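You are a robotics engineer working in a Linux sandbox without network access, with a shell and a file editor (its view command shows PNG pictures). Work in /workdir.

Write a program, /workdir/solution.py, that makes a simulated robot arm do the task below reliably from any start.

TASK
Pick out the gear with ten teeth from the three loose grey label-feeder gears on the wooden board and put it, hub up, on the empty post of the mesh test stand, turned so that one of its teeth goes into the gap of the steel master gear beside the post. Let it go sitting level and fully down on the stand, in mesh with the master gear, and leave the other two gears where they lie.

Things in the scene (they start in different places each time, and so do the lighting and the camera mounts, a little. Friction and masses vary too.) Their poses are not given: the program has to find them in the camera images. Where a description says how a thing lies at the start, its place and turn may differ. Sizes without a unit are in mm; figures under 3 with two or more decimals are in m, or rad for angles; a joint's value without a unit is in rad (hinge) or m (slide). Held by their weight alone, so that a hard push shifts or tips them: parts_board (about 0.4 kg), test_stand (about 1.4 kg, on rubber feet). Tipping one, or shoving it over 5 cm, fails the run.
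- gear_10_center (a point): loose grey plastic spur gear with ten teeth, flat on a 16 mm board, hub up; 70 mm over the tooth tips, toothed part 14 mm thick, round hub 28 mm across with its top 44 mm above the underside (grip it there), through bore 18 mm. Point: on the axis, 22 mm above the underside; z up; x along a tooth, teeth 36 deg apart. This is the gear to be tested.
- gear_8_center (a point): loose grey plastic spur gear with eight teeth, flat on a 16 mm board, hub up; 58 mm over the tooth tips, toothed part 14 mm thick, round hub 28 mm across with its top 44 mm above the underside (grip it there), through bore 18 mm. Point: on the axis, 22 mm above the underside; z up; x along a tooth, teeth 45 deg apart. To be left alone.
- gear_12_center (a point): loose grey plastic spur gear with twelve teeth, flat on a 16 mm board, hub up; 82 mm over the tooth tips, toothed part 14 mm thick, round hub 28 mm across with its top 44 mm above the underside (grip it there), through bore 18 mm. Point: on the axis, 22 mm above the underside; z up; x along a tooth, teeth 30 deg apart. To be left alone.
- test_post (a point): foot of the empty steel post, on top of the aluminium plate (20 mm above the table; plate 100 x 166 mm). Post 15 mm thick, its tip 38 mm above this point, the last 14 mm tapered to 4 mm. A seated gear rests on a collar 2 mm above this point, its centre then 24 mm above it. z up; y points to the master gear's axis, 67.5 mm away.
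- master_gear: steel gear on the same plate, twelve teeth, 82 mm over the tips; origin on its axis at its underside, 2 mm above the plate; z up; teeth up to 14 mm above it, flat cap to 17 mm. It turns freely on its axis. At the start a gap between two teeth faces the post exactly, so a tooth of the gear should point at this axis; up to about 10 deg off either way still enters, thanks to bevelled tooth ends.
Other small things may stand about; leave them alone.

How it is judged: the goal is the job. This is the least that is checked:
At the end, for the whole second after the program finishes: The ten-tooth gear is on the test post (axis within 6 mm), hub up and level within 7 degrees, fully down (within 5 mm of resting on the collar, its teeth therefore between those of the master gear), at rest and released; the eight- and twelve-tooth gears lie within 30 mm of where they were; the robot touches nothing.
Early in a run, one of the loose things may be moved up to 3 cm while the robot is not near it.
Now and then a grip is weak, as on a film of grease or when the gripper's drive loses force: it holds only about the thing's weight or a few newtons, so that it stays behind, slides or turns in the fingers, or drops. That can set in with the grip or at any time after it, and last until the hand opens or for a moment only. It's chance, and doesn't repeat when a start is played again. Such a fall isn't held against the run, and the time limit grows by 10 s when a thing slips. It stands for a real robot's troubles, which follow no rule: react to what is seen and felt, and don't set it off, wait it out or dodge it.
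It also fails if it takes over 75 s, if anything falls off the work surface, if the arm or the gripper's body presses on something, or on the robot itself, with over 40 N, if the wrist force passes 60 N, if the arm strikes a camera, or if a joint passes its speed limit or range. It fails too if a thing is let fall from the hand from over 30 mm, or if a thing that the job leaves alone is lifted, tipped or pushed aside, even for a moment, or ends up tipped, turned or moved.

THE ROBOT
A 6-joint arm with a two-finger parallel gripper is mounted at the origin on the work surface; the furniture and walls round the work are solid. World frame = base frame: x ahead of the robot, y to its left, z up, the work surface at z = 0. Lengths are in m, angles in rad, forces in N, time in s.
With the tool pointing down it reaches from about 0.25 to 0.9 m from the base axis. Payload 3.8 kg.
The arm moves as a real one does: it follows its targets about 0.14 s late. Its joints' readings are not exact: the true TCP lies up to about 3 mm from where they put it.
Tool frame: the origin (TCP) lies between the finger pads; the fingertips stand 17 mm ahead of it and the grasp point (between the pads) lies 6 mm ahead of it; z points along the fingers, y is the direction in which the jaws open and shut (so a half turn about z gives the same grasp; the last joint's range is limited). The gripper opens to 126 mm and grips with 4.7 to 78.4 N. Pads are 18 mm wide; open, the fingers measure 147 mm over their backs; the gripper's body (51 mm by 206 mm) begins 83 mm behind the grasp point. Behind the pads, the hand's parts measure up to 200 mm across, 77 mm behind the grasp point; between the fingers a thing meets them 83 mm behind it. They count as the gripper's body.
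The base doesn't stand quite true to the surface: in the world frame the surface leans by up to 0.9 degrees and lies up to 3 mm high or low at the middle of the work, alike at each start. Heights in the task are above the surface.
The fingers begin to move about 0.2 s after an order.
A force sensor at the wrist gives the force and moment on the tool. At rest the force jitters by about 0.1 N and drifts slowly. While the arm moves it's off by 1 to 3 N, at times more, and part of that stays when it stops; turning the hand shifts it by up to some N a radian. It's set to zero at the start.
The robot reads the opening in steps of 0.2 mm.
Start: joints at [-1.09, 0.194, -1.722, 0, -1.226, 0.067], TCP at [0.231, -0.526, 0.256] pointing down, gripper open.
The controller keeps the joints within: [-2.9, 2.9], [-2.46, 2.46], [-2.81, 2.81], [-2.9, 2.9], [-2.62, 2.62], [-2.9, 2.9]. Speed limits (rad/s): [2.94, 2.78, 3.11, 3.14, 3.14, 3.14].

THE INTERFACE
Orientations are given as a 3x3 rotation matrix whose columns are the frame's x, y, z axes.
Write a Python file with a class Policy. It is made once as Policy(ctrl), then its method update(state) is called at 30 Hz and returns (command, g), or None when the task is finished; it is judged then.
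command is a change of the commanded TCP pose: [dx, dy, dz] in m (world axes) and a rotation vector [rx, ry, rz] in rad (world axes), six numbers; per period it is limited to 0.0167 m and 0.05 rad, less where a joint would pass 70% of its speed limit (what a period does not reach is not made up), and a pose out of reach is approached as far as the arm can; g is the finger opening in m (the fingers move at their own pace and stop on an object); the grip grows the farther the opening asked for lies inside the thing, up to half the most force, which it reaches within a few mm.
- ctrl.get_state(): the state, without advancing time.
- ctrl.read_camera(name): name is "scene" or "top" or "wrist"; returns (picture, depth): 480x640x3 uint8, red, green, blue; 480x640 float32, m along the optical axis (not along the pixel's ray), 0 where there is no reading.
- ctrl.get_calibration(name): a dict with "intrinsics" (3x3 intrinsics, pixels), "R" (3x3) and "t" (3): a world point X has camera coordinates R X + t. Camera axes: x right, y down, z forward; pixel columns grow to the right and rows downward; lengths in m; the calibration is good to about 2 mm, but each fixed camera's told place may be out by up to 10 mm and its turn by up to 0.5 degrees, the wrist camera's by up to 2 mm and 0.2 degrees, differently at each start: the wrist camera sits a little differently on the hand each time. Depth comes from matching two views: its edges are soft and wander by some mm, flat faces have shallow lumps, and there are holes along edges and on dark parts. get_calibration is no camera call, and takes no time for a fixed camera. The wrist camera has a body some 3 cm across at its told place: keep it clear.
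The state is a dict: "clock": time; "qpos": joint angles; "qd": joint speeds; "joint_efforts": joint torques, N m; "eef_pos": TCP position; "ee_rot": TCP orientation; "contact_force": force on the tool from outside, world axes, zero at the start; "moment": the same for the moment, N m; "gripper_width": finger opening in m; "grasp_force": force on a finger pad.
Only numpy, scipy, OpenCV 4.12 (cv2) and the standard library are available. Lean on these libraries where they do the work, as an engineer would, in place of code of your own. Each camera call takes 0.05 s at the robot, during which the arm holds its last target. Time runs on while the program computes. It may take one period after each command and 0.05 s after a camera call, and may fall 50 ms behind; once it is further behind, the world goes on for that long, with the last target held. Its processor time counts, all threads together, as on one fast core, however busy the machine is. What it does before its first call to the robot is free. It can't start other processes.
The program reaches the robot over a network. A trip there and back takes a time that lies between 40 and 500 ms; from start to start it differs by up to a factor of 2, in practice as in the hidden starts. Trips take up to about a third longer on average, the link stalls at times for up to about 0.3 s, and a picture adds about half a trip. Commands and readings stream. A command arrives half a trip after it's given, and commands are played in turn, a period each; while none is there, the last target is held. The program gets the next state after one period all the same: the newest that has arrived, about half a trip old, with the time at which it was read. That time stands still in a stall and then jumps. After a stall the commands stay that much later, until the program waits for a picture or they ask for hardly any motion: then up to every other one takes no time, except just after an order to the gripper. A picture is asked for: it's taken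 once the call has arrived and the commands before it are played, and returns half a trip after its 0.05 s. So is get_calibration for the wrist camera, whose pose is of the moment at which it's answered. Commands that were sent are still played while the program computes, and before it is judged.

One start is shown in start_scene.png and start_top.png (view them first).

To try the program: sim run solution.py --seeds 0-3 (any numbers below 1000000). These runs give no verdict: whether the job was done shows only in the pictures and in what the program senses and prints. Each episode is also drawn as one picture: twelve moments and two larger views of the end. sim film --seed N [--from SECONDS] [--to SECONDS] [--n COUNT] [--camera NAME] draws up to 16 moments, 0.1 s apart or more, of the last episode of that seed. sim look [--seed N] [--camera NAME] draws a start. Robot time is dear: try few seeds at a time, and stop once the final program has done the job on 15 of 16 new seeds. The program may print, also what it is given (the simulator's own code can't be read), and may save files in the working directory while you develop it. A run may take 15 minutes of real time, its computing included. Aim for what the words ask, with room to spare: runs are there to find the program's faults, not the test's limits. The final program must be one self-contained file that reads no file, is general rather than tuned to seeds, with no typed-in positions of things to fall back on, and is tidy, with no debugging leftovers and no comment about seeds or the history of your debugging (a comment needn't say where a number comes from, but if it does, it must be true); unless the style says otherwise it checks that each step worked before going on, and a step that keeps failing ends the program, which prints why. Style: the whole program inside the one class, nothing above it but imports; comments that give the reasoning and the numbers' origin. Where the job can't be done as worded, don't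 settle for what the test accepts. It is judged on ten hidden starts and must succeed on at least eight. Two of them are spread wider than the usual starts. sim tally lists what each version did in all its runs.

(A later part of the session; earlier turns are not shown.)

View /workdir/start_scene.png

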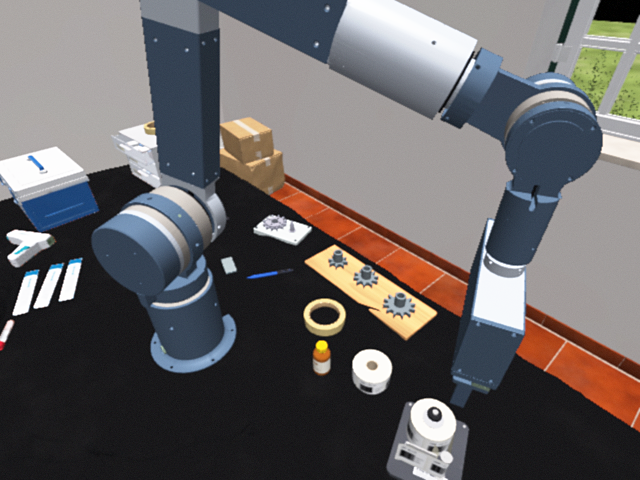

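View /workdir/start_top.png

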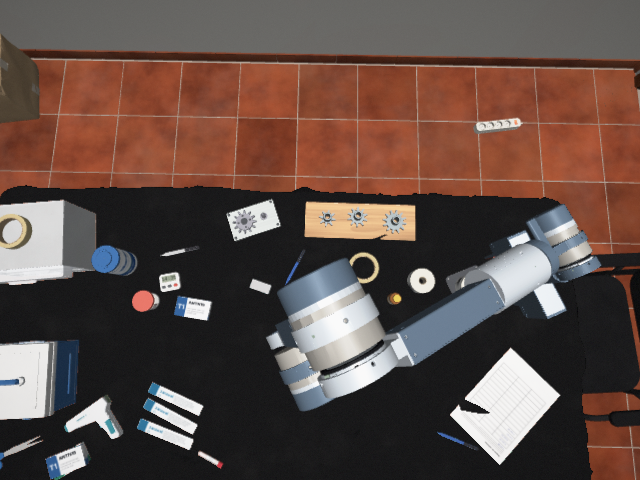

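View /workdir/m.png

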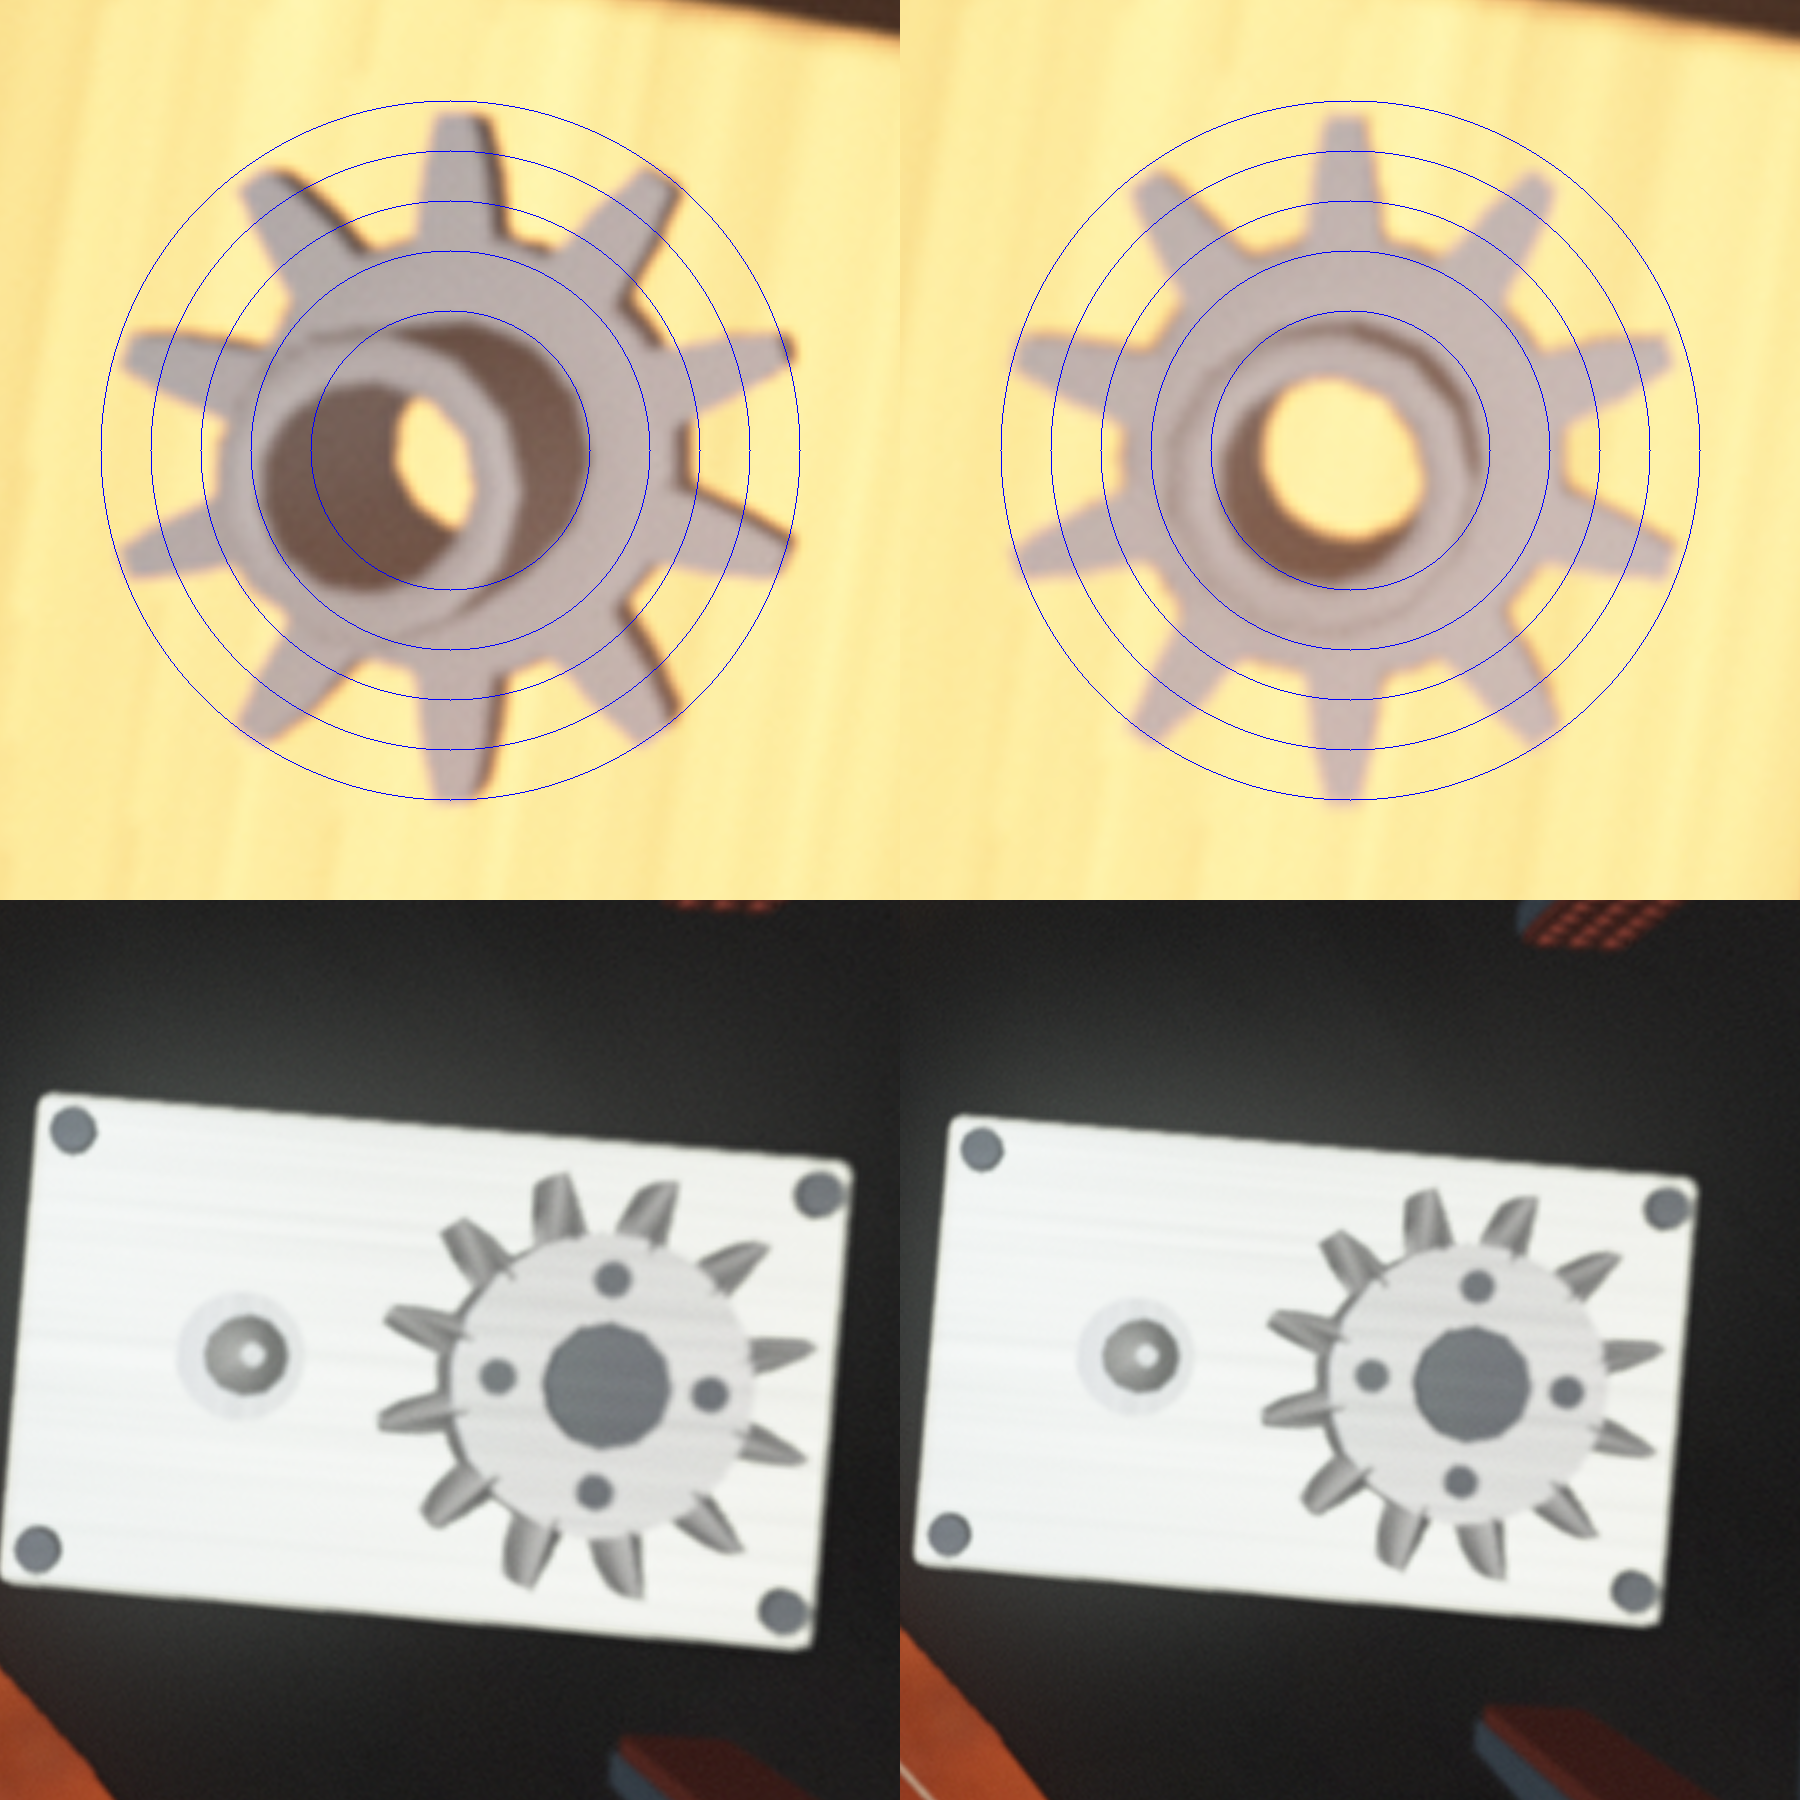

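```bash
cd /workdir; cat > solution.py <<'E'
from types import SimpleNamespace

import cv2
import numpy as np
from scipy import ndimage, optimize
from scipy.spatial.transform import Rotation


class Policy:
    """Puts the ten-tooth gear on the test post, in mesh with the master gear.

    The top camera gives the rough layout. All that needs precision is measured with the wrist
    camera: depth finds a part and counts its teeth, colour edges (which do not wander as depth
    edges do) refine its pose. Held gear and stand are last measured in one and the same picture,
    so that the errors of the camera mount and of the joint readings largely cancel.

    Poses are 4x4 matrices with z up; lengths in m, angles in rad.
      hand:  the tool frame turned half a turn about x; the camera sits on its +x side
      gear:  origin on the axis in the top face of the toothed part, x along a tooth
      stand: origin at the foot of the post, x towards the master gear
    The job is a generator that yields one motion command a period.
    """

    # Sizes from the task description.
    TIP_RADIUS = {8: 0.029, 10: 0.035, 12: 0.041}
    PITCH = 2 * np.pi / 10
    THICKNESS = 0.014
    HUB_RADIUS = 0.014
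    HUB_HEIGHT = 0.030          # above the toothed part: 44 - 14 mm
    BOARD_TOP = 0.016
    PLATE_TOP = 0.020
    POST_HEIGHT = 0.038
    SEAT = 0.016                # top face of a meshing gear above the plate: 2 + 14 mm
    MASTER_X = 0.0675
    PLATE_HALF_WIDTH = 0.050
    FINGERTIP = 0.017

    # Sizes measured in wrist pictures.
    PLATE_X = (-0.045, 0.121)   # the plate's ends in the stand frame
    CAP_RADIUS = 0.012          # the dark cap on the master gear
    TOOTH = ((-0.013, 0.0042), (-0.006, 0.0033), (0.0, 0.0019))  # (radius - tip, half width)

    # Choices.
    GRIP_HEIGHT = 0.023         # TCP above the gear's face: fingertips 6 mm clear of the teeth
    OPEN = 0.056                # 14 mm of room each side of the hub, yet clear of neighbours
    SHUT = 0.026
    WIDE = 0.110                # keeps the fingers out of the middle of the picture
    LOOK_HEIGHT = 0.135         # TCP height at which the whole plate fits in the picture
    SEARCH_HEIGHT = 0.200       # a wider view, for a gear that has got away
    CARRY_HEIGHT = 0.125        # gear 28 mm over the hubs: more than it can slide and stay held
    CONTACT = 7.0               # N; about twice the force sensor's error in motion
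    ATTEMPTS = 4                # about as many as fit in the time limit
    RATE = 30
    FLIP = np.diag([1.0, -1.0, -1.0])

    def __init__(self, ctrl):
        self.ctrl = ctrl
        self.state = None
        self.target = None      # commanded hand pose: x, y, z, roll, pitch, yaw
        self.opening = self.WIDE
        self.mount = None       # wrist camera in the hand frame
        self.intrinsics = None
        self.rng = np.random.default_rng(0)
        self.templates = {teeth: self.gear_templates(teeth) for teeth in self.TIP_RADIUS}
        self.job = self.run()

    def update(self, state):
        self.state = state
        try:
            return next(self.job), self.opening
        except StopIteration:
            return None
        except RuntimeError as reason:
            print(f"Stopped: {reason}")
            return None

    def say(self, text):
        print(f"{self.state['clock']:5.1f} s  {text}")

    # ------------------------------------------------------------------ the job

    def run(self):
        self.target = self.to_vector(self.hand())
        stand_guesses, spots = self.survey()
        stand = yield from self.locate_stand(stand_guesses)
        height = self.LOOK_HEIGHT
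        for attempt in range(self.ATTEMPTS + 1):
            gear, view = yield from self.locate_gear(spots, height, stand)
            if np.linalg.norm(gear[:2, 3] - stand.pose[:2, 3]) < self.MASTER_X:
                stand = self.fit_stand(view, stand.pose) or stand
                if self.is_seated(gear, stand):
                    self.say("done: the gear is seated and in mesh")
                    return
            if attempt == self.ATTEMPTS:
                break
            held = yield from self.pick(gear, view, stand)
            if held is not None:
                stand = yield from self.place(held, stand)
            yield from self.let_go()
            # Whatever happened, the next picture decides. The gear should be under the hand;
            # if it fell, it is somewhere along the way from the post back to where it lay.
            spots = [self.target[:2].copy(), *np.linspace(stand.pose[:2, 3], gear[:2, 3], 4)]
        raise RuntimeError(f"the gear is not seated after {self.ATTEMPTS} attempts")

    def locate_stand(self, guesses):
        for guess in guesses:
            # Aim past the plate's middle: the picture reaches further back than ahead.
            spot = self.apply(guess, np.array([self.MASTER_X, 0, 0]))
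            view = yield from self.look_at(spot, self.LOOK_HEIGHT, self.yaw_of(guess))
            stand = self.fit_stand(view, guess)
            if stand:
                return stand
        raise RuntimeError("the test stand was not found")

    def locate_gear(self, spots, height, stand):
        """Looks at one spot after another; returns the ten-tooth gear's pose and the view."""
        for spot in spots:
            view = yield from self.look_at(spot, height, self.yaw_of(stand.pose))
            gear = self.find_gear(view)
            if gear is not None and np.linalg.norm(gear[:2, 3] - view.camera[:2, 3]) > 0.05:
                # Seen aslant, the hub hides teeth and what stands behind it: look from above.
                view = yield from self.look_at(gear[:2, 3], self.LOOK_HEIGHT, self.target[5])
                gear = self.find_gear(view)
            if gear is not None:
                return gear, view
            height = self.SEARCH_HEIGHT
        raise RuntimeError("the ten-tooth gear was not found lying hub up")

    def pick(self, gear, view, stand):
        """Grips the hub and lifts; returns the gear's pose in the hand, or None."""
        grasp = self.choose_grasp(gear, view, self.yaw_of(stand.pose))
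        self.opening = self.OPEN
        # 40 mm up, the fingertips are 16 mm above the hub. Look again: it may have been moved.
        yield from self.move(grasp @ self.shift(z=0.040))
        view = yield from self.look()
        gear = self.fit_gear(view, self.apply(gear, np.array([0, 0, self.HUB_HEIGHT])))
        if gear is None:
            self.say("the gear is no longer where it was seen")
            return None
        grasp = self.tooth_towards(gear, self.yaw_of(grasp)) @ self.shift(z=self.GRIP_HEIGHT)
        yield from self.move(grasp @ self.shift(z=0.028), speed=0.1)
        if not (yield from self.lower(grasp, lead=0.012)):
            self.say("the fingers met something on the way down")
            return None

        yield from self.grip()
        if not self.holding():
            self.say("the fingers did not close on the hub")
            return None
        # Lift along the axis by enough to leave the post, should the gear be on it.
        yield from self.move(grasp @ self.shift(z=self.POST_HEIGHT - 0.016), speed=0.1)
        view = yield from self.look()
        held = self.fit_held(view)
        if not self.holding():
            self.say("the gear stayed behind")
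            return None
        if held is None or abs(held[2, 3] + self.GRIP_HEIGHT) > 0.006:
            self.say("the gear slid in the fingers: setting it down")
            yield from self.lower(grasp, lead=0.004)
            return None
        return held

    def place(self, held, stand):
        """Carries the gear to the post and lowers it; returns the stand as last seen."""
        hover = self.seat_pose(held, stand)
        hover[2, 3] += self.POST_HEIGHT + 0.014     # the underside 16 mm above the post's tip
        above = hover.copy()
        above[2, 3] = max(self.CARRY_HEIGHT, hover[2, 3])
        yield from self.rise(above[2, 3])
        yield from self.move(above, speed=0.25, only_while=self.holding)

        for _ in range(5):
            if not self.holding():
                self.say("the gear fell from the fingers")
                return stand
            yield from self.move(hover, speed=0.1)
            view = yield from self.look()
            seen_held, seen_stand = self.fit_held(view), self.fit_stand(view, stand.pose)
            if seen_held is None or seen_stand is None:
                self.say("gear and stand are not both in view")
                continue
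            held, stand = seen_held, seen_stand
            seat = self.seat_pose(held, stand)
            hover = self.shift(z=self.POST_HEIGHT + 0.014) @ seat
            # A large correction means that something has moved: measure again after making it.
            if np.linalg.norm(hover[:3, 3] - view.hand[:3, 3]) > 0.005:
                continue
            # Aim 1 mm past the seat, the error of the depth readings, so as to feel the collar.
            yield from self.move(self.shift(z=-0.010) @ hover, speed=0.1, only_while=self.holding)
            yield from self.lower(self.shift(z=-0.001) @ seat, lead=0.005, only_while=self.holding)
            short = self.state["eef_pos"][2] - seat[2, 3]
            if short < 0.003:
                return stand
            self.say(f"stopped {1000 * short:.0f} mm short of the seat")
        if not self.holding():
            return stand
        raise RuntimeError("the gear could not be brought onto the post")

    def seat_pose(self, held, stand):
        """The hand pose that seats the held gear with a tooth in the master gear's gap."""
        # Meshing gears turn opposite ways, in the inverse ratio of their teeth.
        gear = stand.pose @ self.shift(z=self.SEAT, yaw=-stand.gap_turn * 12 / 10)
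        options = [gear @ self.shift(yaw=k * self.PITCH) @ np.linalg.inv(held) for k in range(10)]
        wish = self.reachable_yaw(self.yaw_of(stand.pose), stand.pose[:2, 3])
        return min(options, key=lambda pose: abs(self.wrap(self.yaw_of(pose) - wish)))

    def choose_grasp(self, gear, view, wish):
        """Of the ten grasps with a tooth towards the camera, the free one nearest a yaw."""
        wish = self.reachable_yaw(wish, gear[:2, 3])
        near = view.points[view.valid & ~view.hand_mask]
        near = near[np.linalg.norm(near - gear[:3, 3], axis=1) < 0.08]

        def cost(grasp):
            # The open fingers' swept space: pads 18 mm wide, 10.5 mm thick, and a few mm more.
            x, y, z = self.apply(np.linalg.inv(grasp), near).T
            in_the_way = (abs(x) < 0.013) & (abs(abs(y) - self.OPEN / 2 - 0.005) < 0.010) \
                & (z > -self.FINGERTIP - 0.001)
            turn = abs(self.to_vector(grasp)[5] - wish)
            # On a tilted gear, level jaws keep the long gripper body off the table.
            return turn + 0.05 * in_the_way.sum() + 6 * abs(grasp[2, 1])

        grasps = [gear @ self.shift(z=self.GRIP_HEIGHT, yaw=k * self.PITCH) for k in range(10)]
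        usable = [grasp for grasp in grasps if np.isclose(
            self.to_vector(grasp)[5], self.reachable_yaw(self.yaw_of(grasp), gear[:2, 3], 2.6))]
        return min(usable, key=cost)

    def is_seated(self, gear, stand):
        """On the axis, level and down, with about half of the task's tolerances."""
        pose = np.linalg.inv(stand.pose) @ gear
        off_axis, high = np.linalg.norm(pose[:2, 3]), pose[2, 3] - self.SEAT
        tooth = self.wrap(self.yaw_of(pose), self.PITCH)
        self.say(f"gear {1000 * off_axis:.1f} mm off the post's axis, {1000 * high:.1f} mm above "
                 f"the seat, tooth {np.degrees(tooth):.1f} deg off the line to the master gear")
        return off_axis < 0.0035 and abs(high) < 0.0025 and self.tilt_of(pose) < np.radians(4)

    # ------------------------------------------------------------------ motion

    def hand(self):
        pose = np.eye(4)
        pose[:3, :3], pose[:3, 3] = self.state["ee_rot"] @ self.FLIP, self.state["eef_pos"]
        return pose

    def step_to(self, vector):
        """The command that takes the target to a nearby pose vector."""
        turn = Rotation.from_euler("xyz", vector[3:]) \
            * Rotation.from_euler("xyz", self.target[3:]).inv()
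        command = np.r_[vector[:3] - self.target[:3], turn.as_rotvec()]
        self.target = vector
        return command

    def pause(self, seconds):
        for _ in range(round(seconds * self.RATE)):
            yield np.zeros(6)

    def move(self, pose, speed=0.3, only_while=lambda: True):
        """A straight move with smooth ends; at 1.1 rad/s no joint nears its speed limit."""
        change = self.to_vector(pose) - self.target
        cruise = max(np.linalg.norm(change[:3]) / speed, np.linalg.norm(change[3:]) / 1.1)
        shares = np.convolve(np.ones(int(cruise * self.RATE) + 1), np.hanning(13)[1:-1])
        for share in shares / shares.sum():
            if not only_while():
                return
            yield self.step_to(self.target + share * change)

    def rise(self, height):
        if self.target[2] < height:
            yield from self.move(self.to_pose(np.r_[self.target[:2], height, self.target[3:]]), 0.15)

    def settle(self):
        """Waits for the arm to be seen at rest, then takes its pose as the target's."""
        yield from self.pause(0.3)
        for _ in range(self.RATE):
            arrived = np.linalg.norm(self.state["eef_pos"] - self.target[:3]) < 0.003
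            if arrived and np.abs(self.state["qd"]).max() < 0.015:
                break
            yield np.zeros(6)

    def lower(self, pose, lead, only_while=lambda: True):
        """Feels its way down to a pose; returns whether it got there without being stopped.

        Readings come up to a second after the command. So the target is never more than `lead`
        below the hand as last read, which bounds the push on an obstacle whatever the delay.
        """
        yield from self.settle()
        start, goal = self.target.copy(), self.to_vector(pose)
        zero = self.state["contact_force"].copy()
        force, give = np.zeros(3), np.zeros(6)
        for _ in range(10 * self.RATE):
            height = self.state["eef_pos"][2]
            force += 0.5 * (self.state["contact_force"] - zero - force)
            if force[2] > self.CONTACT or not only_while():
                # Take back the lead, so as to stop pushing.
                yield self.step_to(np.r_[self.target[:2], height, self.target[3:]])
                return False
            if self.target[2] <= goal[2] + 1e-6 and height < goal[2] + 0.0007:
                return True
            # Yield to side forces beyond the sensor's error: the post knows best where it is.
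            side = force[:2] - np.clip(force[:2], -3, 3)
            give[:2] = np.clip(give[:2] + np.clip(1e-5 * side, -1e-4, 1e-4), -0.004, 0.004)
            # Halve the lead near the end, where contact is expected.
            allowed = lead if height - goal[2] > lead else lead / 2
            z = np.clip(max(height - allowed, goal[2]), self.target[2] - lead / 10, self.target[2])
            share = (start[2] - z) / (start[2] - goal[2])
            yield self.step_to(start + share * (goal - start) + give)
        return False

    def grip(self):
        self.opening = self.SHUT
        for _ in range(2 * self.RATE):
            yield np.zeros(6)
            if self.state["gripper_width"] < 2 * self.HUB_RADIUS + 0.001:
                break
        yield from self.pause(0.3)

    def holding(self):
        """Whether the hub still keeps the fingers apart; a weak grip may well show no force."""
        return self.SHUT + 0.0007 < self.state["gripper_width"] < 2 * self.HUB_RADIUS + 0.003

    def let_go(self):
        self.opening = self.OPEN
        for _ in range(2 * self.RATE):
            if self.state["gripper_width"] > self.OPEN - 0.008:
                break
            yield np.zeros(6)
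        else:
            raise RuntimeError("the gripper does not open")
        # Back off along the fingers until their tips are above the hub.
        yield from self.move(self.to_pose(self.target) @ self.shift(z=0.035), speed=0.15)

    def look_at(self, spot, height, yaw):
        """Takes a wrist picture from about straight above a spot."""
        pose = self.shift(spot[0], spot[1], height, self.reachable_yaw(yaw, spot))
        self.opening = self.WIDE
        yield from self.rise(self.CARRY_HEIGHT - 0.02)
        # The calibration puts the camera 77 mm along the hand's x; a little short of that
        # centres the spot in the part of the picture that the hand leaves free.
        yield from self.move(pose @ self.shift(x=-0.065))
        return (yield from self.look())

    def look(self):
        yield from self.settle()
        picture, depth = self.ctrl.read_camera("wrist")
        self.state = self.ctrl.get_state()
        hand = self.hand()
        # Moves count from where the hand really is, which sheds any steady following error.
        self.target = self.to_vector(hand)
        if self.mount is None:
            calibration = self.ctrl.get_calibration("wrist")
            self.mount = np.linalg.inv(hand) @ self.camera_pose(calibration)
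            self.intrinsics = calibration["intrinsics"]
        return self.wrist_view(picture, depth, hand)

    # ------------------------------------------------------------------ pictures

    @staticmethod
    def camera_pose(calibration):
        pose = np.eye(4)
        pose[:3, :3], pose[:3, 3] = calibration["R"], calibration["t"]
        return np.linalg.inv(pose)

    def make_view(self, picture, depth, intrinsics, camera):
        depth = cv2.medianBlur(depth, 3)    # fills pinholes
        rows, cols = np.indices(depth.shape)
        rays = np.dstack([cols, rows, np.ones_like(rows)]) @ np.linalg.inv(intrinsics).T
        points = self.apply(camera, rays * depth[..., None]).astype(np.float32)
        return SimpleNamespace(picture=picture.astype(np.float32), depth=depth, valid=depth > 0,
                               points=points, intrinsics=intrinsics, camera=camera)

    def wrist_view(self, picture, depth, hand):
        view = self.make_view(picture, depth, self.intrinsics, hand @ self.mount)
        view.hand = hand
        # What is above the fingertips counts as the hand, with a rim for the soft depth edges.
        above = (view.points - hand[:3, 3]) @ hand[:3, 2] > -self.FINGERTIP - 0.001
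        view.hand_mask = cv2.dilate(np.uint8(above & view.valid), np.ones((11, 11))) > 0
        return view

    def sample(self, view, image, points, method=cv2.INTER_NEAREST):
        """An image's values where a 2-D array of world points falls in it; 0 outside."""
        pixels = self.apply(np.linalg.inv(view.camera), points) @ view.intrinsics.T
        pixels = (pixels[..., :2] / pixels[..., 2:]).astype(np.float32)
        return cv2.remap(image.astype(np.float32, copy=False), pixels, None, method)

    @staticmethod
    def grid(half, cell):
        """Points in the xy plane, indexed [x, y], from -half to half."""
        ticks = np.arange(-round(half / cell), round(half / cell) + 1) * cell
        return np.stack(np.meshgrid(ticks, ticks, [0.0], indexing="ij"), axis=-1)[:, :, 0]

    def survey(self):
        """From the top camera: likely stand poses and likely spots of the gear, best first."""
        calibration = self.ctrl.get_calibration("top")
        view = self.make_view(*self.ctrl.read_camera("top"), calibration["intrinsics"],
                              self.camera_pose(calibration))
        # A plan of all within reach. Its heights are only good to a few cm, enough to leave
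        # out the floor, the arm and tall things.
        cell = 0.004
        plan = self.grid(0.9, cell) + [0, 0, self.PLATE_TOP]
        low = ~view.valid | (abs(view.points[..., 2] - self.PLATE_TOP) < 0.05)
        colour = self.sample(view, view.picture * low[..., None], plan, cv2.INTER_LINEAR)
        guesses, spots = self.guess_stands(colour, plan, cell), self.guess_gears(colour, plan, cell)
        if not spots:
            raise RuntimeError("no board with gears on it was found")
        return guesses, spots

    def guess_stands(self, colour, plan, cell):
        """Matches a light, colourless plate with a darker master gear on a dark ground."""
        white = np.clip(3 * colour.min(axis=2) - 2 * colour.max(axis=2), 0, None)
        white += self.rng.normal(0, 3, white.shape)     # blank areas must not match by chance
        middle = np.mean(self.PLATE_X)
        yaws = np.radians(np.arange(0, 360, 10))
        scores = []
        for yaw in yaws:
            x, y, _ = self.apply(self.shift(x=middle, yaw=-yaw), self.grid(0.108, cell)).transpose(2, 0, 1)
            plate = (x > self.PLATE_X[0]) & (x < self.PLATE_X[1]) & (abs(y) < self.PLATE_HALF_WIDTH)
            template = plate - 0.3 * (np.hypot(x - self.MASTER_X, y) < self.TIP_RADIUS[12])
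            scores.append(cv2.matchTemplate(white, np.float32(template), cv2.TM_CCOEFF_NORMED))
        best, rim = np.max(scores, axis=0), len(template) // 2
        peaks = np.argwhere((best == ndimage.maximum_filter(best, 41)) & (best > 0.5))
        guesses = []
        for i, j in sorted(peaks, key=lambda peak: -best[tuple(peak)]):
            spot, yaw = plan[i + rim, j + rim], yaws[np.argmax([score[i, j] for score in scores])]
            if np.linalg.norm(spot[:2]) > 0.25:
                guesses.append(self.shift(*spot, yaw) @ self.shift(x=-middle))
        return guesses[:3]

    def guess_gears(self, colour, plan, cell):
        """The grey patches on the largest wood-coloured area, the ten-tooth size first."""
        red = colour[..., 0]
        warmth = (red - colour[..., 2]) / (red + 1)
        labels, count = ndimage.label(ndimage.binary_opening((warmth > 0.18) & (red > 80)))
        if count == 0:
            return []
        wood = labels == 1 + np.bincount(labels.ravel())[1:].argmax()
        board = cv2.fillConvexPoly(np.zeros(wood.shape, np.uint8),
                                   cv2.convexHull(cv2.findNonZero(np.uint8(wood))), 1) > 0
        grey = board & (warmth < 0.6 * np.median(warmth[wood])) & (red > 30)
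        labels, count = ndimage.label(ndimage.binary_opening(ndimage.binary_fill_holes(grey),
                                                             iterations=2))
        area = np.pi * (self.TIP_RADIUS[10] - 0.009) ** 2 / cell ** 2   # teeth count for little
        patches = sorted((labels == k for k in range(1, count + 1)),
                         key=lambda patch: abs(patch.sum() - area))
        return [plan[patch].mean(axis=0)[:2] for patch in patches[:4]] + [plan[board].mean(axis=0)[:2]]

    # ------------------------------------------------------------------ fitting parts

    def gear_outline(self, teeth):
        """The outline's corners, anticlockwise."""
        flank = np.array(self.TOOTH) + [self.TIP_RADIUS[teeth], 0]
        flank[:, 0] = np.sqrt(flank[:, 0] ** 2 - flank[:, 1] ** 2)
        tooth = np.r_[flank @ [1, -1j], flank[::-1] @ [1, 1j]]
        corners = np.outer(np.exp(2j * np.pi * np.arange(teeth) / teeth), tooth).ravel()
        return np.c_[corners.real, corners.imag, np.zeros(len(corners))]

    def gear_templates(self, teeth):
        """(turn, template) pairs at 1 mm a cell: +1 on the toothed rim, -1 between and round it."""
        tip = self.TIP_RADIUS[teeth]
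        radius = np.linalg.norm(self.grid(0.045, 0.001), axis=2)
        band = (radius > max(tip - 0.017, self.HUB_RADIUS + 0.001)) & (radius < tip + 0.003)
        templates = []
        for turn in np.arange(15) * 2 * np.pi / teeth / 15:
            corners = self.apply(self.shift(yaw=turn), self.gear_outline(teeth))[:, 1::-1]
            # Drawn five times finer and then shrunk, for true edges.
            fine = cv2.fillPoly(np.zeros((455, 455), np.float32),
                                [np.int32(np.round(corners * 5000 + 227))], 1)
            inside = cv2.resize(fine, radius.shape, interpolation=cv2.INTER_AREA)
            templates.append((turn, np.float32((2 * inside - 1) * band)))
        return templates

    def match_teeth(self, view, plane, teeth, reach):
        """The gear outline that best fits what lies in a plane, within `reach` of its origin.

        Returns (score, pose); the score is 1 if all that can be seen agrees with the outline.
        """
        cells = self.apply(plane, self.grid(0.045 + reach, 0.001))
        height = (self.sample(view, view.points, cells) - plane[:3, 3]) @ plane[:3, 2]
        # +1 where the surface is in the plane, -1 where it is well below, 0 where it is hidden.
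        seen = (self.sample(view, view.valid & ~view.hand_mask, cells) > 0) & (height < 0.005)
        evidence = np.float32(np.clip(1 + height / 0.005, -1, 1) * seen)
        best = (-np.inf,)
        for turn, template in self.templates[teeth]:
            _, top, _, (j, i) = cv2.minMaxLoc(cv2.matchTemplate(evidence, template, cv2.TM_CCORR))
            if top > best[0]:
                best = (top, i, j, turn, template)
        top, i, j, turn, template = best
        weight = abs(template)
        # At least a third of the rim must be in view for a full score.
        visible = max((weight * abs(evidence[i:i + 91, j:j + 91])).sum(), weight.sum() / 3)
        return top / visible, plane @ self.shift(0.001 * i - reach, 0.001 * j - reach, yaw=turn)

    def fit_edges(self, view, pose, points, normals, windows):
        """Refines a pose in its own plane by laying model edges on the picture's edges.

        The scale is left free: it absorbs the errors of focal length and depth, which were seen
        to reach 2%. Returns the pose and the share of the visible model edges that were found.
        """
        nearest = cv2.erode(np.where(view.valid, view.depth, np.float32(9)), np.ones((5, 5)))
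        distance = self.apply(np.linalg.inv(view.camera) @ pose, points)[:, 2]
        where = self.apply(pose, points)[None]
        visible = (self.sample(view, nearest, where)[0] > distance - 0.007) \
            & (self.sample(view, ~view.hand_mask, where)[0] > 0)
        if visible.sum() < 0.2 * len(points):
            return pose, 0.0
        points, normals = points[visible], normals[visible]
        # How an edge moves along its normal with x, y, turn and scale.
        slopes = np.c_[normals[:, :2], np.cross(points, normals)[:, 2], (points * normals).sum(axis=1)]
        for window in windows:
            offsets = np.arange(-window, window, 0.0002)
            lines = self.apply(pose, points[:, None] + offsets[:, None] * normals[:, None])
            profile = self.sample(view, view.picture, lines, cv2.INTER_LINEAR)
            change = np.linalg.norm(ndimage.gaussian_filter1d(profile, 2, axis=1, order=1), axis=2)
            found = offsets[np.argmax(change * (1 - 0.6 * (offsets / window) ** 2), axis=1)]
            fit = optimize.least_squares(lambda p: slopes @ p - found, np.zeros(4), lambda p: slopes,
                                         loss="cauchy", f_scale=window / 6, x_scale="jac")
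            pose = pose @ self.shift(fit.x[0], fit.x[1], yaw=fit.x[2])
            points = points * [1 + fit.x[3], 1 + fit.x[3], 1]
        return pose, np.mean(abs(fit.fun) < 0.0007)

    def fit_plane(self, points, anchor, below):
        """The fullest plane tilted under 45 degrees that passes between below[0] and below[1]
        under `anchor`, as a pose at the anchor's foot; None if there is none (RANSAC)."""
        if len(points) < 200:
            return None
        points = points[self.rng.integers(len(points), size=1200)] - anchor
        a, b, c = points[self.rng.integers(len(points), size=(3, 4000))]
        normals = np.cross(b - a, c - a)
        normals *= (np.sign(normals[:, 2]) / (np.linalg.norm(normals, axis=1) + 1e-12))[:, None]
        drops = -(normals * a).sum(axis=1)
        allowed = np.flatnonzero((normals[:, 2] > 0.7) & (drops > below[0]) & (drops < below[1]))[:400]
        if len(allowed) == 0:
            return None
        support = abs(points @ normals[allowed].T + drops[allowed]) < 0.001
        inliers = support[:, support.sum(axis=0).argmax()]
        for _ in range(3):
            if inliers.sum() < 80:
                return None
            middle = points[inliers].mean(axis=0)
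            normal = np.linalg.svd(points[inliers] - middle, full_matrices=False)[2][2]
            inliers = abs((points - middle) @ normal) < 0.0012
        normal *= np.sign(normal[2])
        pose = self.shift(*(anchor + normal * (middle @ normal)))
        # Depth lumps fake a degree or two of tilt on a face this small: take that as level.
        if normal[2] > np.cos(np.radians(3)):
            return self.shift(*anchor[:2], anchor[2] + middle[2])
        pose[:3, :3] = Rotation.align_vectors(normal, [0, 0, 1])[0].as_matrix()
        return pose

    def fit_gear(self, view, hub_top, slide=0.005):
        """The ten-tooth gear whose hub top is about at a point, or None if that is not one."""
        points = view.points[view.valid & ~view.hand_mask]
        points = points[np.linalg.norm(points[:, :2] - hub_top[:2], axis=1) < 0.05]
        drop = hub_top[2] - points[:, 2]
        plane = self.fit_plane(points[(drop > 0.005) & (drop < 0.06 + slide)], hub_top,
                               (self.HUB_HEIGHT - 0.006, self.HUB_HEIGHT + slide))
        if plane is None:
            return None
        score, pose = self.match_teeth(view, plane, 10, reach=0.017)
        if score < 0.6 or any(self.match_teeth(view, plane, teeth, reach=0.017)[0] > score
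                              for teeth in (8, 12)):
            return None
        corners = self.gear_outline(10)
        sides = np.roll(corners, -1, axis=0) - corners
        normals = np.cross(sides, [0, 0, 1]) / np.linalg.norm(sides, axis=1)[:, None]
        points = np.vstack([corners + share * sides for share in (0.3, 0.5, 0.7)])
        refined, share = self.fit_edges(view, pose, points, np.tile(normals, (3, 1)), (0.002, 0.0015))
        return refined if share > 0.5 else pose

    def find_gear(self, view):
        """Tries every summit in the picture that could be a hub, the nearest first."""
        cell, half = 0.003, 100
        points = view.points[view.valid & ~view.hand_mask]
        index = np.int32(np.round((points[:, :2] - view.camera[:2, 3]) / cell)) + half
        inside = ((index >= 0) & (index <= 2 * half)).all(axis=1)
        heights = np.zeros((2 * half + 1, 2 * half + 1), np.float32)
        np.maximum.at(heights, tuple(index[inside].T), points[inside, 2])
        # A hub top is at least 44 mm up; the surface itself may lie some mm low.
        summits = np.argwhere((heights == ndimage.maximum_filter(heights, 15)) & (heights > 0.035))
        for i, j in sorted(summits, key=lambda summit: np.linalg.norm(summit - half))[:10]:
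            spot = view.camera[:2, 3] + (np.array([i, j]) - half) * cell
            gear = self.fit_gear(view, np.r_[spot, heights[i, j] - 0.001])
            if gear is not None:
                return gear
        return None

    def fit_held(self, view):
        """The held gear's pose in the hand frame, or None."""
        hub_top = self.apply(view.hand, np.array([0, 0, self.HUB_HEIGHT - self.GRIP_HEIGHT]))
        gear = self.fit_gear(view, hub_top, slide=0.024)    # any further and it has left the pads
        return None if gear is None else np.linalg.inv(view.hand) @ gear

    def fit_stand(self, view, guess):
        """The stand near a guessed pose, with how far the master gear's gap is turned from the
        post; or None. It does without the post, which a held gear hides."""
        middle = self.apply(guess, np.array([np.mean(self.PLATE_X), 0, 0]))
        plate = view.points[view.valid & (view.picture.min(axis=2) > 70)]
        plate = plate[(np.linalg.norm(plate[:, :2] - middle[:2], axis=1) < 0.07)
                      & (abs(plate[:, 2] - self.PLATE_TOP) < 0.009)]
        if len(plate) < 500:
            return None
        level = np.median(plate[:, 2])
        score, master = self.match_teeth(view, self.shift(*middle[:2], level + self.SEAT), 12, 0.07)
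        if score < 0.55:
            return None

        # The plate's sides, short of the screws in its corners, and the rim of the cap.
        along, across = np.linspace(*np.add(self.PLATE_X, (0.015, -0.015)), 30), np.linspace(-0.035, 0.035, 20)
        edges = [(x, side * self.PLATE_HALF_WIDTH, 0, 0, side, 0) for x in along for side in (-1, 1)]
        edges += [(x, y, 0, np.sign(x), 0, 0) for x in self.PLATE_X for y in across]
        edges += [(self.MASTER_X + self.CAP_RADIUS * c, self.CAP_RADIUS * s, self.SEAT + 0.003, c, s, 0)
                  for c, s in zip(np.cos(np.arange(24) * np.pi / 12), np.sin(np.arange(24) * np.pi / 12))]
        edges = np.array(edges)
        for turn in (0, np.pi):     # the top camera may have mistaken the two ends
            start = self.shift(*master[:2, 3], level, self.yaw_of(guess) + turn) @ self.shift(x=-self.MASTER_X)
            pose, share = self.fit_edges(view, start, edges[:, :3], edges[:, 3:], (0.012, 0.005, 0.002))
            if share > 0.75:
                # Twelve teeth: with a gap facing the post, the teeth stand 15 degrees off the x axis.
                gap_turn = self.wrap(self.yaw_of(master) - self.yaw_of(pose) - np.pi / 12, np.pi / 6)
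                return SimpleNamespace(pose=pose, gap_turn=gap_turn)
        return None

    # ------------------------------------------------------------------ geometry

    @staticmethod
    def shift(x=0.0, y=0.0, z=0.0, yaw=0.0):
        c, s = np.cos(yaw), np.sin(yaw)
        return np.array([[c, -s, 0, x], [s, c, 0, y], [0, 0, 1, z], [0, 0, 0, 1.0]])

    @staticmethod
    def apply(pose, points):
        return points @ pose[:3, :3].T + pose[:3, 3]

    @staticmethod
    def wrap(angle, period=2 * np.pi):
        return (angle + period / 2) % period - period / 2

    @staticmethod
    def yaw_of(pose):
        return np.arctan2(pose[1, 0], pose[0, 0])

    @staticmethod
    def tilt_of(pose):
        return np.arccos(min(pose[2, 2], 1.0))

    def tooth_towards(self, gear, yaw):
        """The same gear, described by the tooth nearest a direction."""
        return gear @ self.shift(yaw=self.PITCH * round(self.wrap(yaw - self.yaw_of(gear)) / self.PITCH))

    def reachable_yaw(self, yaw, spot, limit=2.2):
        """The last joint stands at about the spot's bearing less the yaw, and ends at 2.9 rad;
        the default limit leaves room to turn on by half a tooth."""
        bearing = np.arctan2(spot[1], spot[0])
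        return bearing + np.clip(self.wrap(yaw - bearing), -limit, limit)

    def to_vector(self, pose):
        """Position and Euler angles, the yaw unwound so that moves stay in the joint's range."""
        roll, pitch, yaw = Rotation.from_matrix(pose[:3, :3]).as_euler("xyz")
        return np.r_[pose[:3, 3], roll, pitch, self.reachable_yaw(yaw, pose[:2, 3], np.pi)]

    def to_pose(self, vector):
        pose = self.shift(*vector[:3])
        pose[:3, :3] = Rotation.from_euler("xyz", vector[3:]).as_matrix()
        return pose
E
cat > t1.py <<'E'
import pickle,time,numpy as np,cv2
from solution import Policy
np.set_printoptions(precision=4,suppress=True)
class P(Policy):
    def match_teeth(s,v,p,t,reach):
        r=super().match_teeth(v,p,t,reach);print('     match',t,round(r[0],2),r[1][:3,3],round(np.degrees(s.yaw_of(r[1])),1));return r
    def fit_edges(s,*a):
        r=super().fit_edges(*a);print('     edges',round(r[1],2));return r
if __name__=='__main__':
  p=P(None)
  o=pickle.load(open('d/p0.pk','rb'))
  class C:
    def get_calibration(s,n):return o[n][1]
    def read_camera(s,n):return o[n][0]
  p.ctrl=C();t=time.process_time();G,S=p.survey();print(time.process_time()-t,[p.to_vector(g) for g in G],S)
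  o,_=pickle.load(open('d/p1.pk','rb'))
  for tag,(im,d),k,st in o:
    p.state=st;h=p.hand();p.mount=np.linalg.inv(h)@p.camera_pose(k);p.intrinsics=k['intrinsics']
    t=time.process_time();v=p.wrist_view(im,d,h)
    if tag[0]=='s':
        s=p.fit_stand(v,G[0]);print(tag,s and (p.to_vector(s.pose),s.gap_turn),time.process_time()-t)
    else:
        g=p.find_gear(v);print(tag,g is not None and p.to_vector(g),time.process_time()-t)
E
OMP_NUM_THREADS=1 python3 t1.py
```

```text
0.173115884 [array([0.4204, 0.1669, 0.02  , 0.    , 0.    , 2.2689]), array([ 0.2214, -0.3466,  0.02  ,  0.    ,  0.    , -3.3161]), array([0.1054, 0.3814, 0.02  , 0.    , 0.    , 2.9671])] [array([ 0.4331, -0.0404]), array([ 0.4019, -0.1681]), array([ 0.3755, -0.3025]), array([ 0.4018, -0.1756])]
     match 10 0.48 [ 0.4027 -0.1801  0.0341] 26.4
     match 10 0.67 [ 0.4405 -0.0527  0.0304] 17.5
     match 8 0.63 [ 0.4336 -0.0548  0.0318] 18.7
     match 12 0.42 [ 0.4444 -0.0467  0.03  ] 24.8
     edges 0.99
b [ 0.4405 -0.0524  0.0305  0.1412  0.185   0.3424] 0.08689389400000003
     match 10 0.64 [ 0.4399 -0.0496  0.0288] 16.5
     match 8 0.6 [ 0.4467 -0.0467  0.0306] 14.7
     match 12 0.4 [ 0.4331 -0.0525  0.0271] 17.7
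     edges 0.93
g1 [ 0.4401 -0.0501  0.0288  0.0399 -0.2272  0.3162] 0.07219279099999998
     match 10 0.59 [ 0.4421 -0.0499  0.0289] 16.2
     match 10 0.71 [ 0.4168 -0.1739  0.0334] 26.4
     match 8 0.34 [ 0.4328 -0.1759  0.0334] 15.0
     match 12 0.92 [ 0.4098 -0.1759  0.0334] 24.0
     match 10 0.03 [0.4718 0.1311 0.0219] 7.2
     match 10 0.13 [0.3888 0.1675 0.0165] 33.6
g2 False 0.11855812300000002
     match 10 0.94 [ 0.4385 -0.0529  0.0319] 16.8
     match 8 0.59 [ 0.4325 -0.0469  0.0319] 33.0
     match 12 0.61 [ 0.4355 -0.0589  0.0319] 26.0
     edges 0.96
g3 [ 0.4388 -0.0529  0.0319  0.      0.      0.3109] 0.06740840399999992
     match 12 0.9 [0.406  0.199  0.0374] 28.0
     edges 1.0
s1 (array([0.4506, 0.1493, 0.0214, 0.    , 0.    , 2.3102]), np.float64(0.011089922813519892)) 0.03821772900000009
     match 12 0.89 [0.405  0.199  0.0362] 28.0
     edges 1.0
s2 (array([0.4496, 0.1492, 0.0202, 0.    , 0.    , 2.308 ]), np.float64(0.013306123620084376)) 0.03517294399999993
     match 12 0.9 [0.405  0.198  0.0365] 28.0
     edges 1.0
s3 (array([0.4495, 0.148 , 0.0205, 0.    , 0.    , 2.3077]), np.float64(0.013599225934010695)) 0.03446853299999997
     match 12 0.92 [0.408  0.198  0.0367] 28.0
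     edges 1.0
s4 (array([0.4518, 0.1491, 0.0207, 0.    , 0.    , 2.3103]), np.float64(0.010998613477991304)) 0.03454604299999997
```

```bash
cd /workdir; python3 - <<'E'
s=open('solution.py').read()
a=s.index("        if len(points) < 200:\n            return None\n        points = points[self.rng")
b=s.index("        for _ in range(3):\n            if inliers.sum()")
s=s[:a]+'''        points = points - anchor
        # The vote leaves out the hub's top and the ground, whose many points would win it.
        voters = points[(points[:, 2] < -0.005) & (points[:, 2] > -below[1] - 0.003)]
        if len(voters) < 200:
            return None
        voters = voters[self.rng.integers(len(voters), size=1000)]
        a, b, c = voters[self.rng.integers(len(voters), size=(3, 600))]
        normals = np.cross(b - a, c - a)
        normals *= (np.sign(normals[:, 2]) / (np.linalg.norm(normals, axis=1) + 1e-12))[:, None]
        drops = -(normals * a).sum(axis=1)
        allowed = (normals[:, 2] > 0.7) & (drops > below[0]) & (drops < below[1])
        if not allowed.any():
            return None
        best = np.argmax(allowed * (abs(voters @ normals.T + drops) < 0.001).sum(axis=0))
        inliers = abs(points @ normals[best] + drops[best]) < 0.0012
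'''+s[b:]
s=s.replace('''        drop = hub_top[2] - points[:, 2]
        plane = self.fit_plane(points[(drop > 0.005) & (drop < 0.06 + slide)], hub_top,
                               (self.HUB_HEIGHT - 0.006, self.HUB_HEIGHT + slide))
''','''        plane = self.fit_plane(points, hub_top, (self.HUB_HEIGHT - 0.006, self.HUB_HEIGHT + slide))
''')
s=s.replace("score < 0.6 or any","score < 0.7 or any")
open('solution.py','w').write(s)
E
OMP_NUM_THREADS=1 python3 t1.py | head -32
cat > mkdev.py <<'E'
import sys
s=open('solution.py').read().replace('class Policy:','class Base:')
extra=open(sys.argv[1]).read() if len(sys.argv)>1 else 'class Policy(Dev): pass\n'
s+='''
import pickle,time,os
np.set_printoptions(precision=4,suppress=True,linewidth=200)
class Dev(Base):
    def __init__(s,c):
        super().__init__(c); s.log=[]; s.views=[]; s.name='/workdir/d/r%d.pk'%(time.time()*10%1e7)
    def update(s,st):
        r=super().update(st)
        s.log.append((st,s.target.copy(),s.opening))
        if r is None:
            pickle.dump((s.views,s.log,s.mount,s.intrinsics),open(s.name,'wb')); print(s.name)
        return r
    def wrist_view(s,p,d,h):
        s.views.append((p,d,h,s.state['clock'])); return super().wrist_view(p,d,h)
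    def find_gear(s,v):
        g=super().find_gear(v); s.say(f'gear {None if g is None else s.to_vector(g)}'); return g
    def fit_held(s,v):
        g=super().fit_held(v); s.say(f'held {None if g is None else np.r_[g[:3,3],s.tilt_of(g),s.wrap(s.yaw_of(g),s.PITCH)]} w {s.state["gripper_width"]:.4f} f {s.state["grasp_force"]:.1f}'); return g
    def fit_stand(s,v,q):
        g=super().fit_stand(v,q); s.say(f'stand {g and (s.to_vector(g.pose),round(float(g.gap_turn),3))}'); return g
'''+extra
open('dev.py','w').write(s)
E
python3 mkdev.py
```

```text
0.16325036999999998 [array([0.4204, 0.1669, 0.02  , 0.    , 0.    , 2.2689]), array([ 0.2214, -0.3466,  0.02  ,  0.    ,  0.    , -3.3161]), array([0.1054, 0.3814, 0.02  , 0.    , 0.    , 2.9671])] [array([ 0.4331, -0.0404]), array([ 0.4019, -0.1681]), array([ 0.3755, -0.3025]), array([ 0.4018, -0.1756])]
     match 10 0.48 [ 0.4027 -0.1801  0.0342] 26.4
     match 10 0.95 [ 0.4407 -0.0521  0.0333] 16.8
     match 8 0.6 [ 0.4417 -0.0591  0.0333] 42.0
     match 12 0.56 [ 0.4347 -0.0491  0.0333] 10.0
     edges 0.96
b [ 0.4406 -0.0526  0.0333  0.      0.      0.3141] 0.08073707399999996
     match 10 0.95 [ 0.4401 -0.0503  0.0325] 19.2
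     match 8 0.54 [ 0.4461 -0.0463  0.0325] 15.0
     match 12 0.56 [ 0.4381 -0.0433  0.0325] 2.0
     edges 1.0
g1 [ 0.44   -0.0501  0.0325  0.      0.      0.3151] 0.06400316799999994
     match 10 0.95 [ 0.4408 -0.0499  0.0326] 19.2
     match 8 0.61 [ 0.4458 -0.0439  0.0326] 9.0
     match 12 0.57 [ 0.4338 -0.0489  0.0326] 14.0
     edges 0.92
g2 [ 0.4412 -0.0501  0.0326  0.      0.      0.3159] 0.06185011600000001
     match 10 0.94 [ 0.4385 -0.0529  0.0319] 16.8
     match 8 0.59 [ 0.4325 -0.0469  0.0319] 33.0
     match 12 0.61 [ 0.4355 -0.0589  0.0319] 26.0
     edges 0.95
g3 [ 0.4388 -0.0529  0.0319  0.      0.      0.3104] 0.06390089799999998
     match 12 0.9 [0.406  0.199  0.0374] 28.0
     edges 1.0
s1 (array([0.4506, 0.1493, 0.0214, 0.    , 0.    , 2.3102]), np.float64(0.011089922813519892)) 0.036104596000000044
     match 12 0.89 [0.405  0.199  0.0362] 28.0
     edges 1.0
s2 (array([0.4496, 0.1492, 0.0202, 0.    , 0.    , 2.308 ]), np.float64(0.013306123620084376)) 0.033378422000000074
     match 12 0.9 [0.405  0.198  0.0365] 28.0
     edges 1.0
s3 (array([0.4495, 0.148 , 0.0205, 0.    , 0.    , 2.3077]), np.float64(0.013599225934010695)) 0.03298415099999996
     match 12 0.92 [0.408  0.198  0.0367] 28.0
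```

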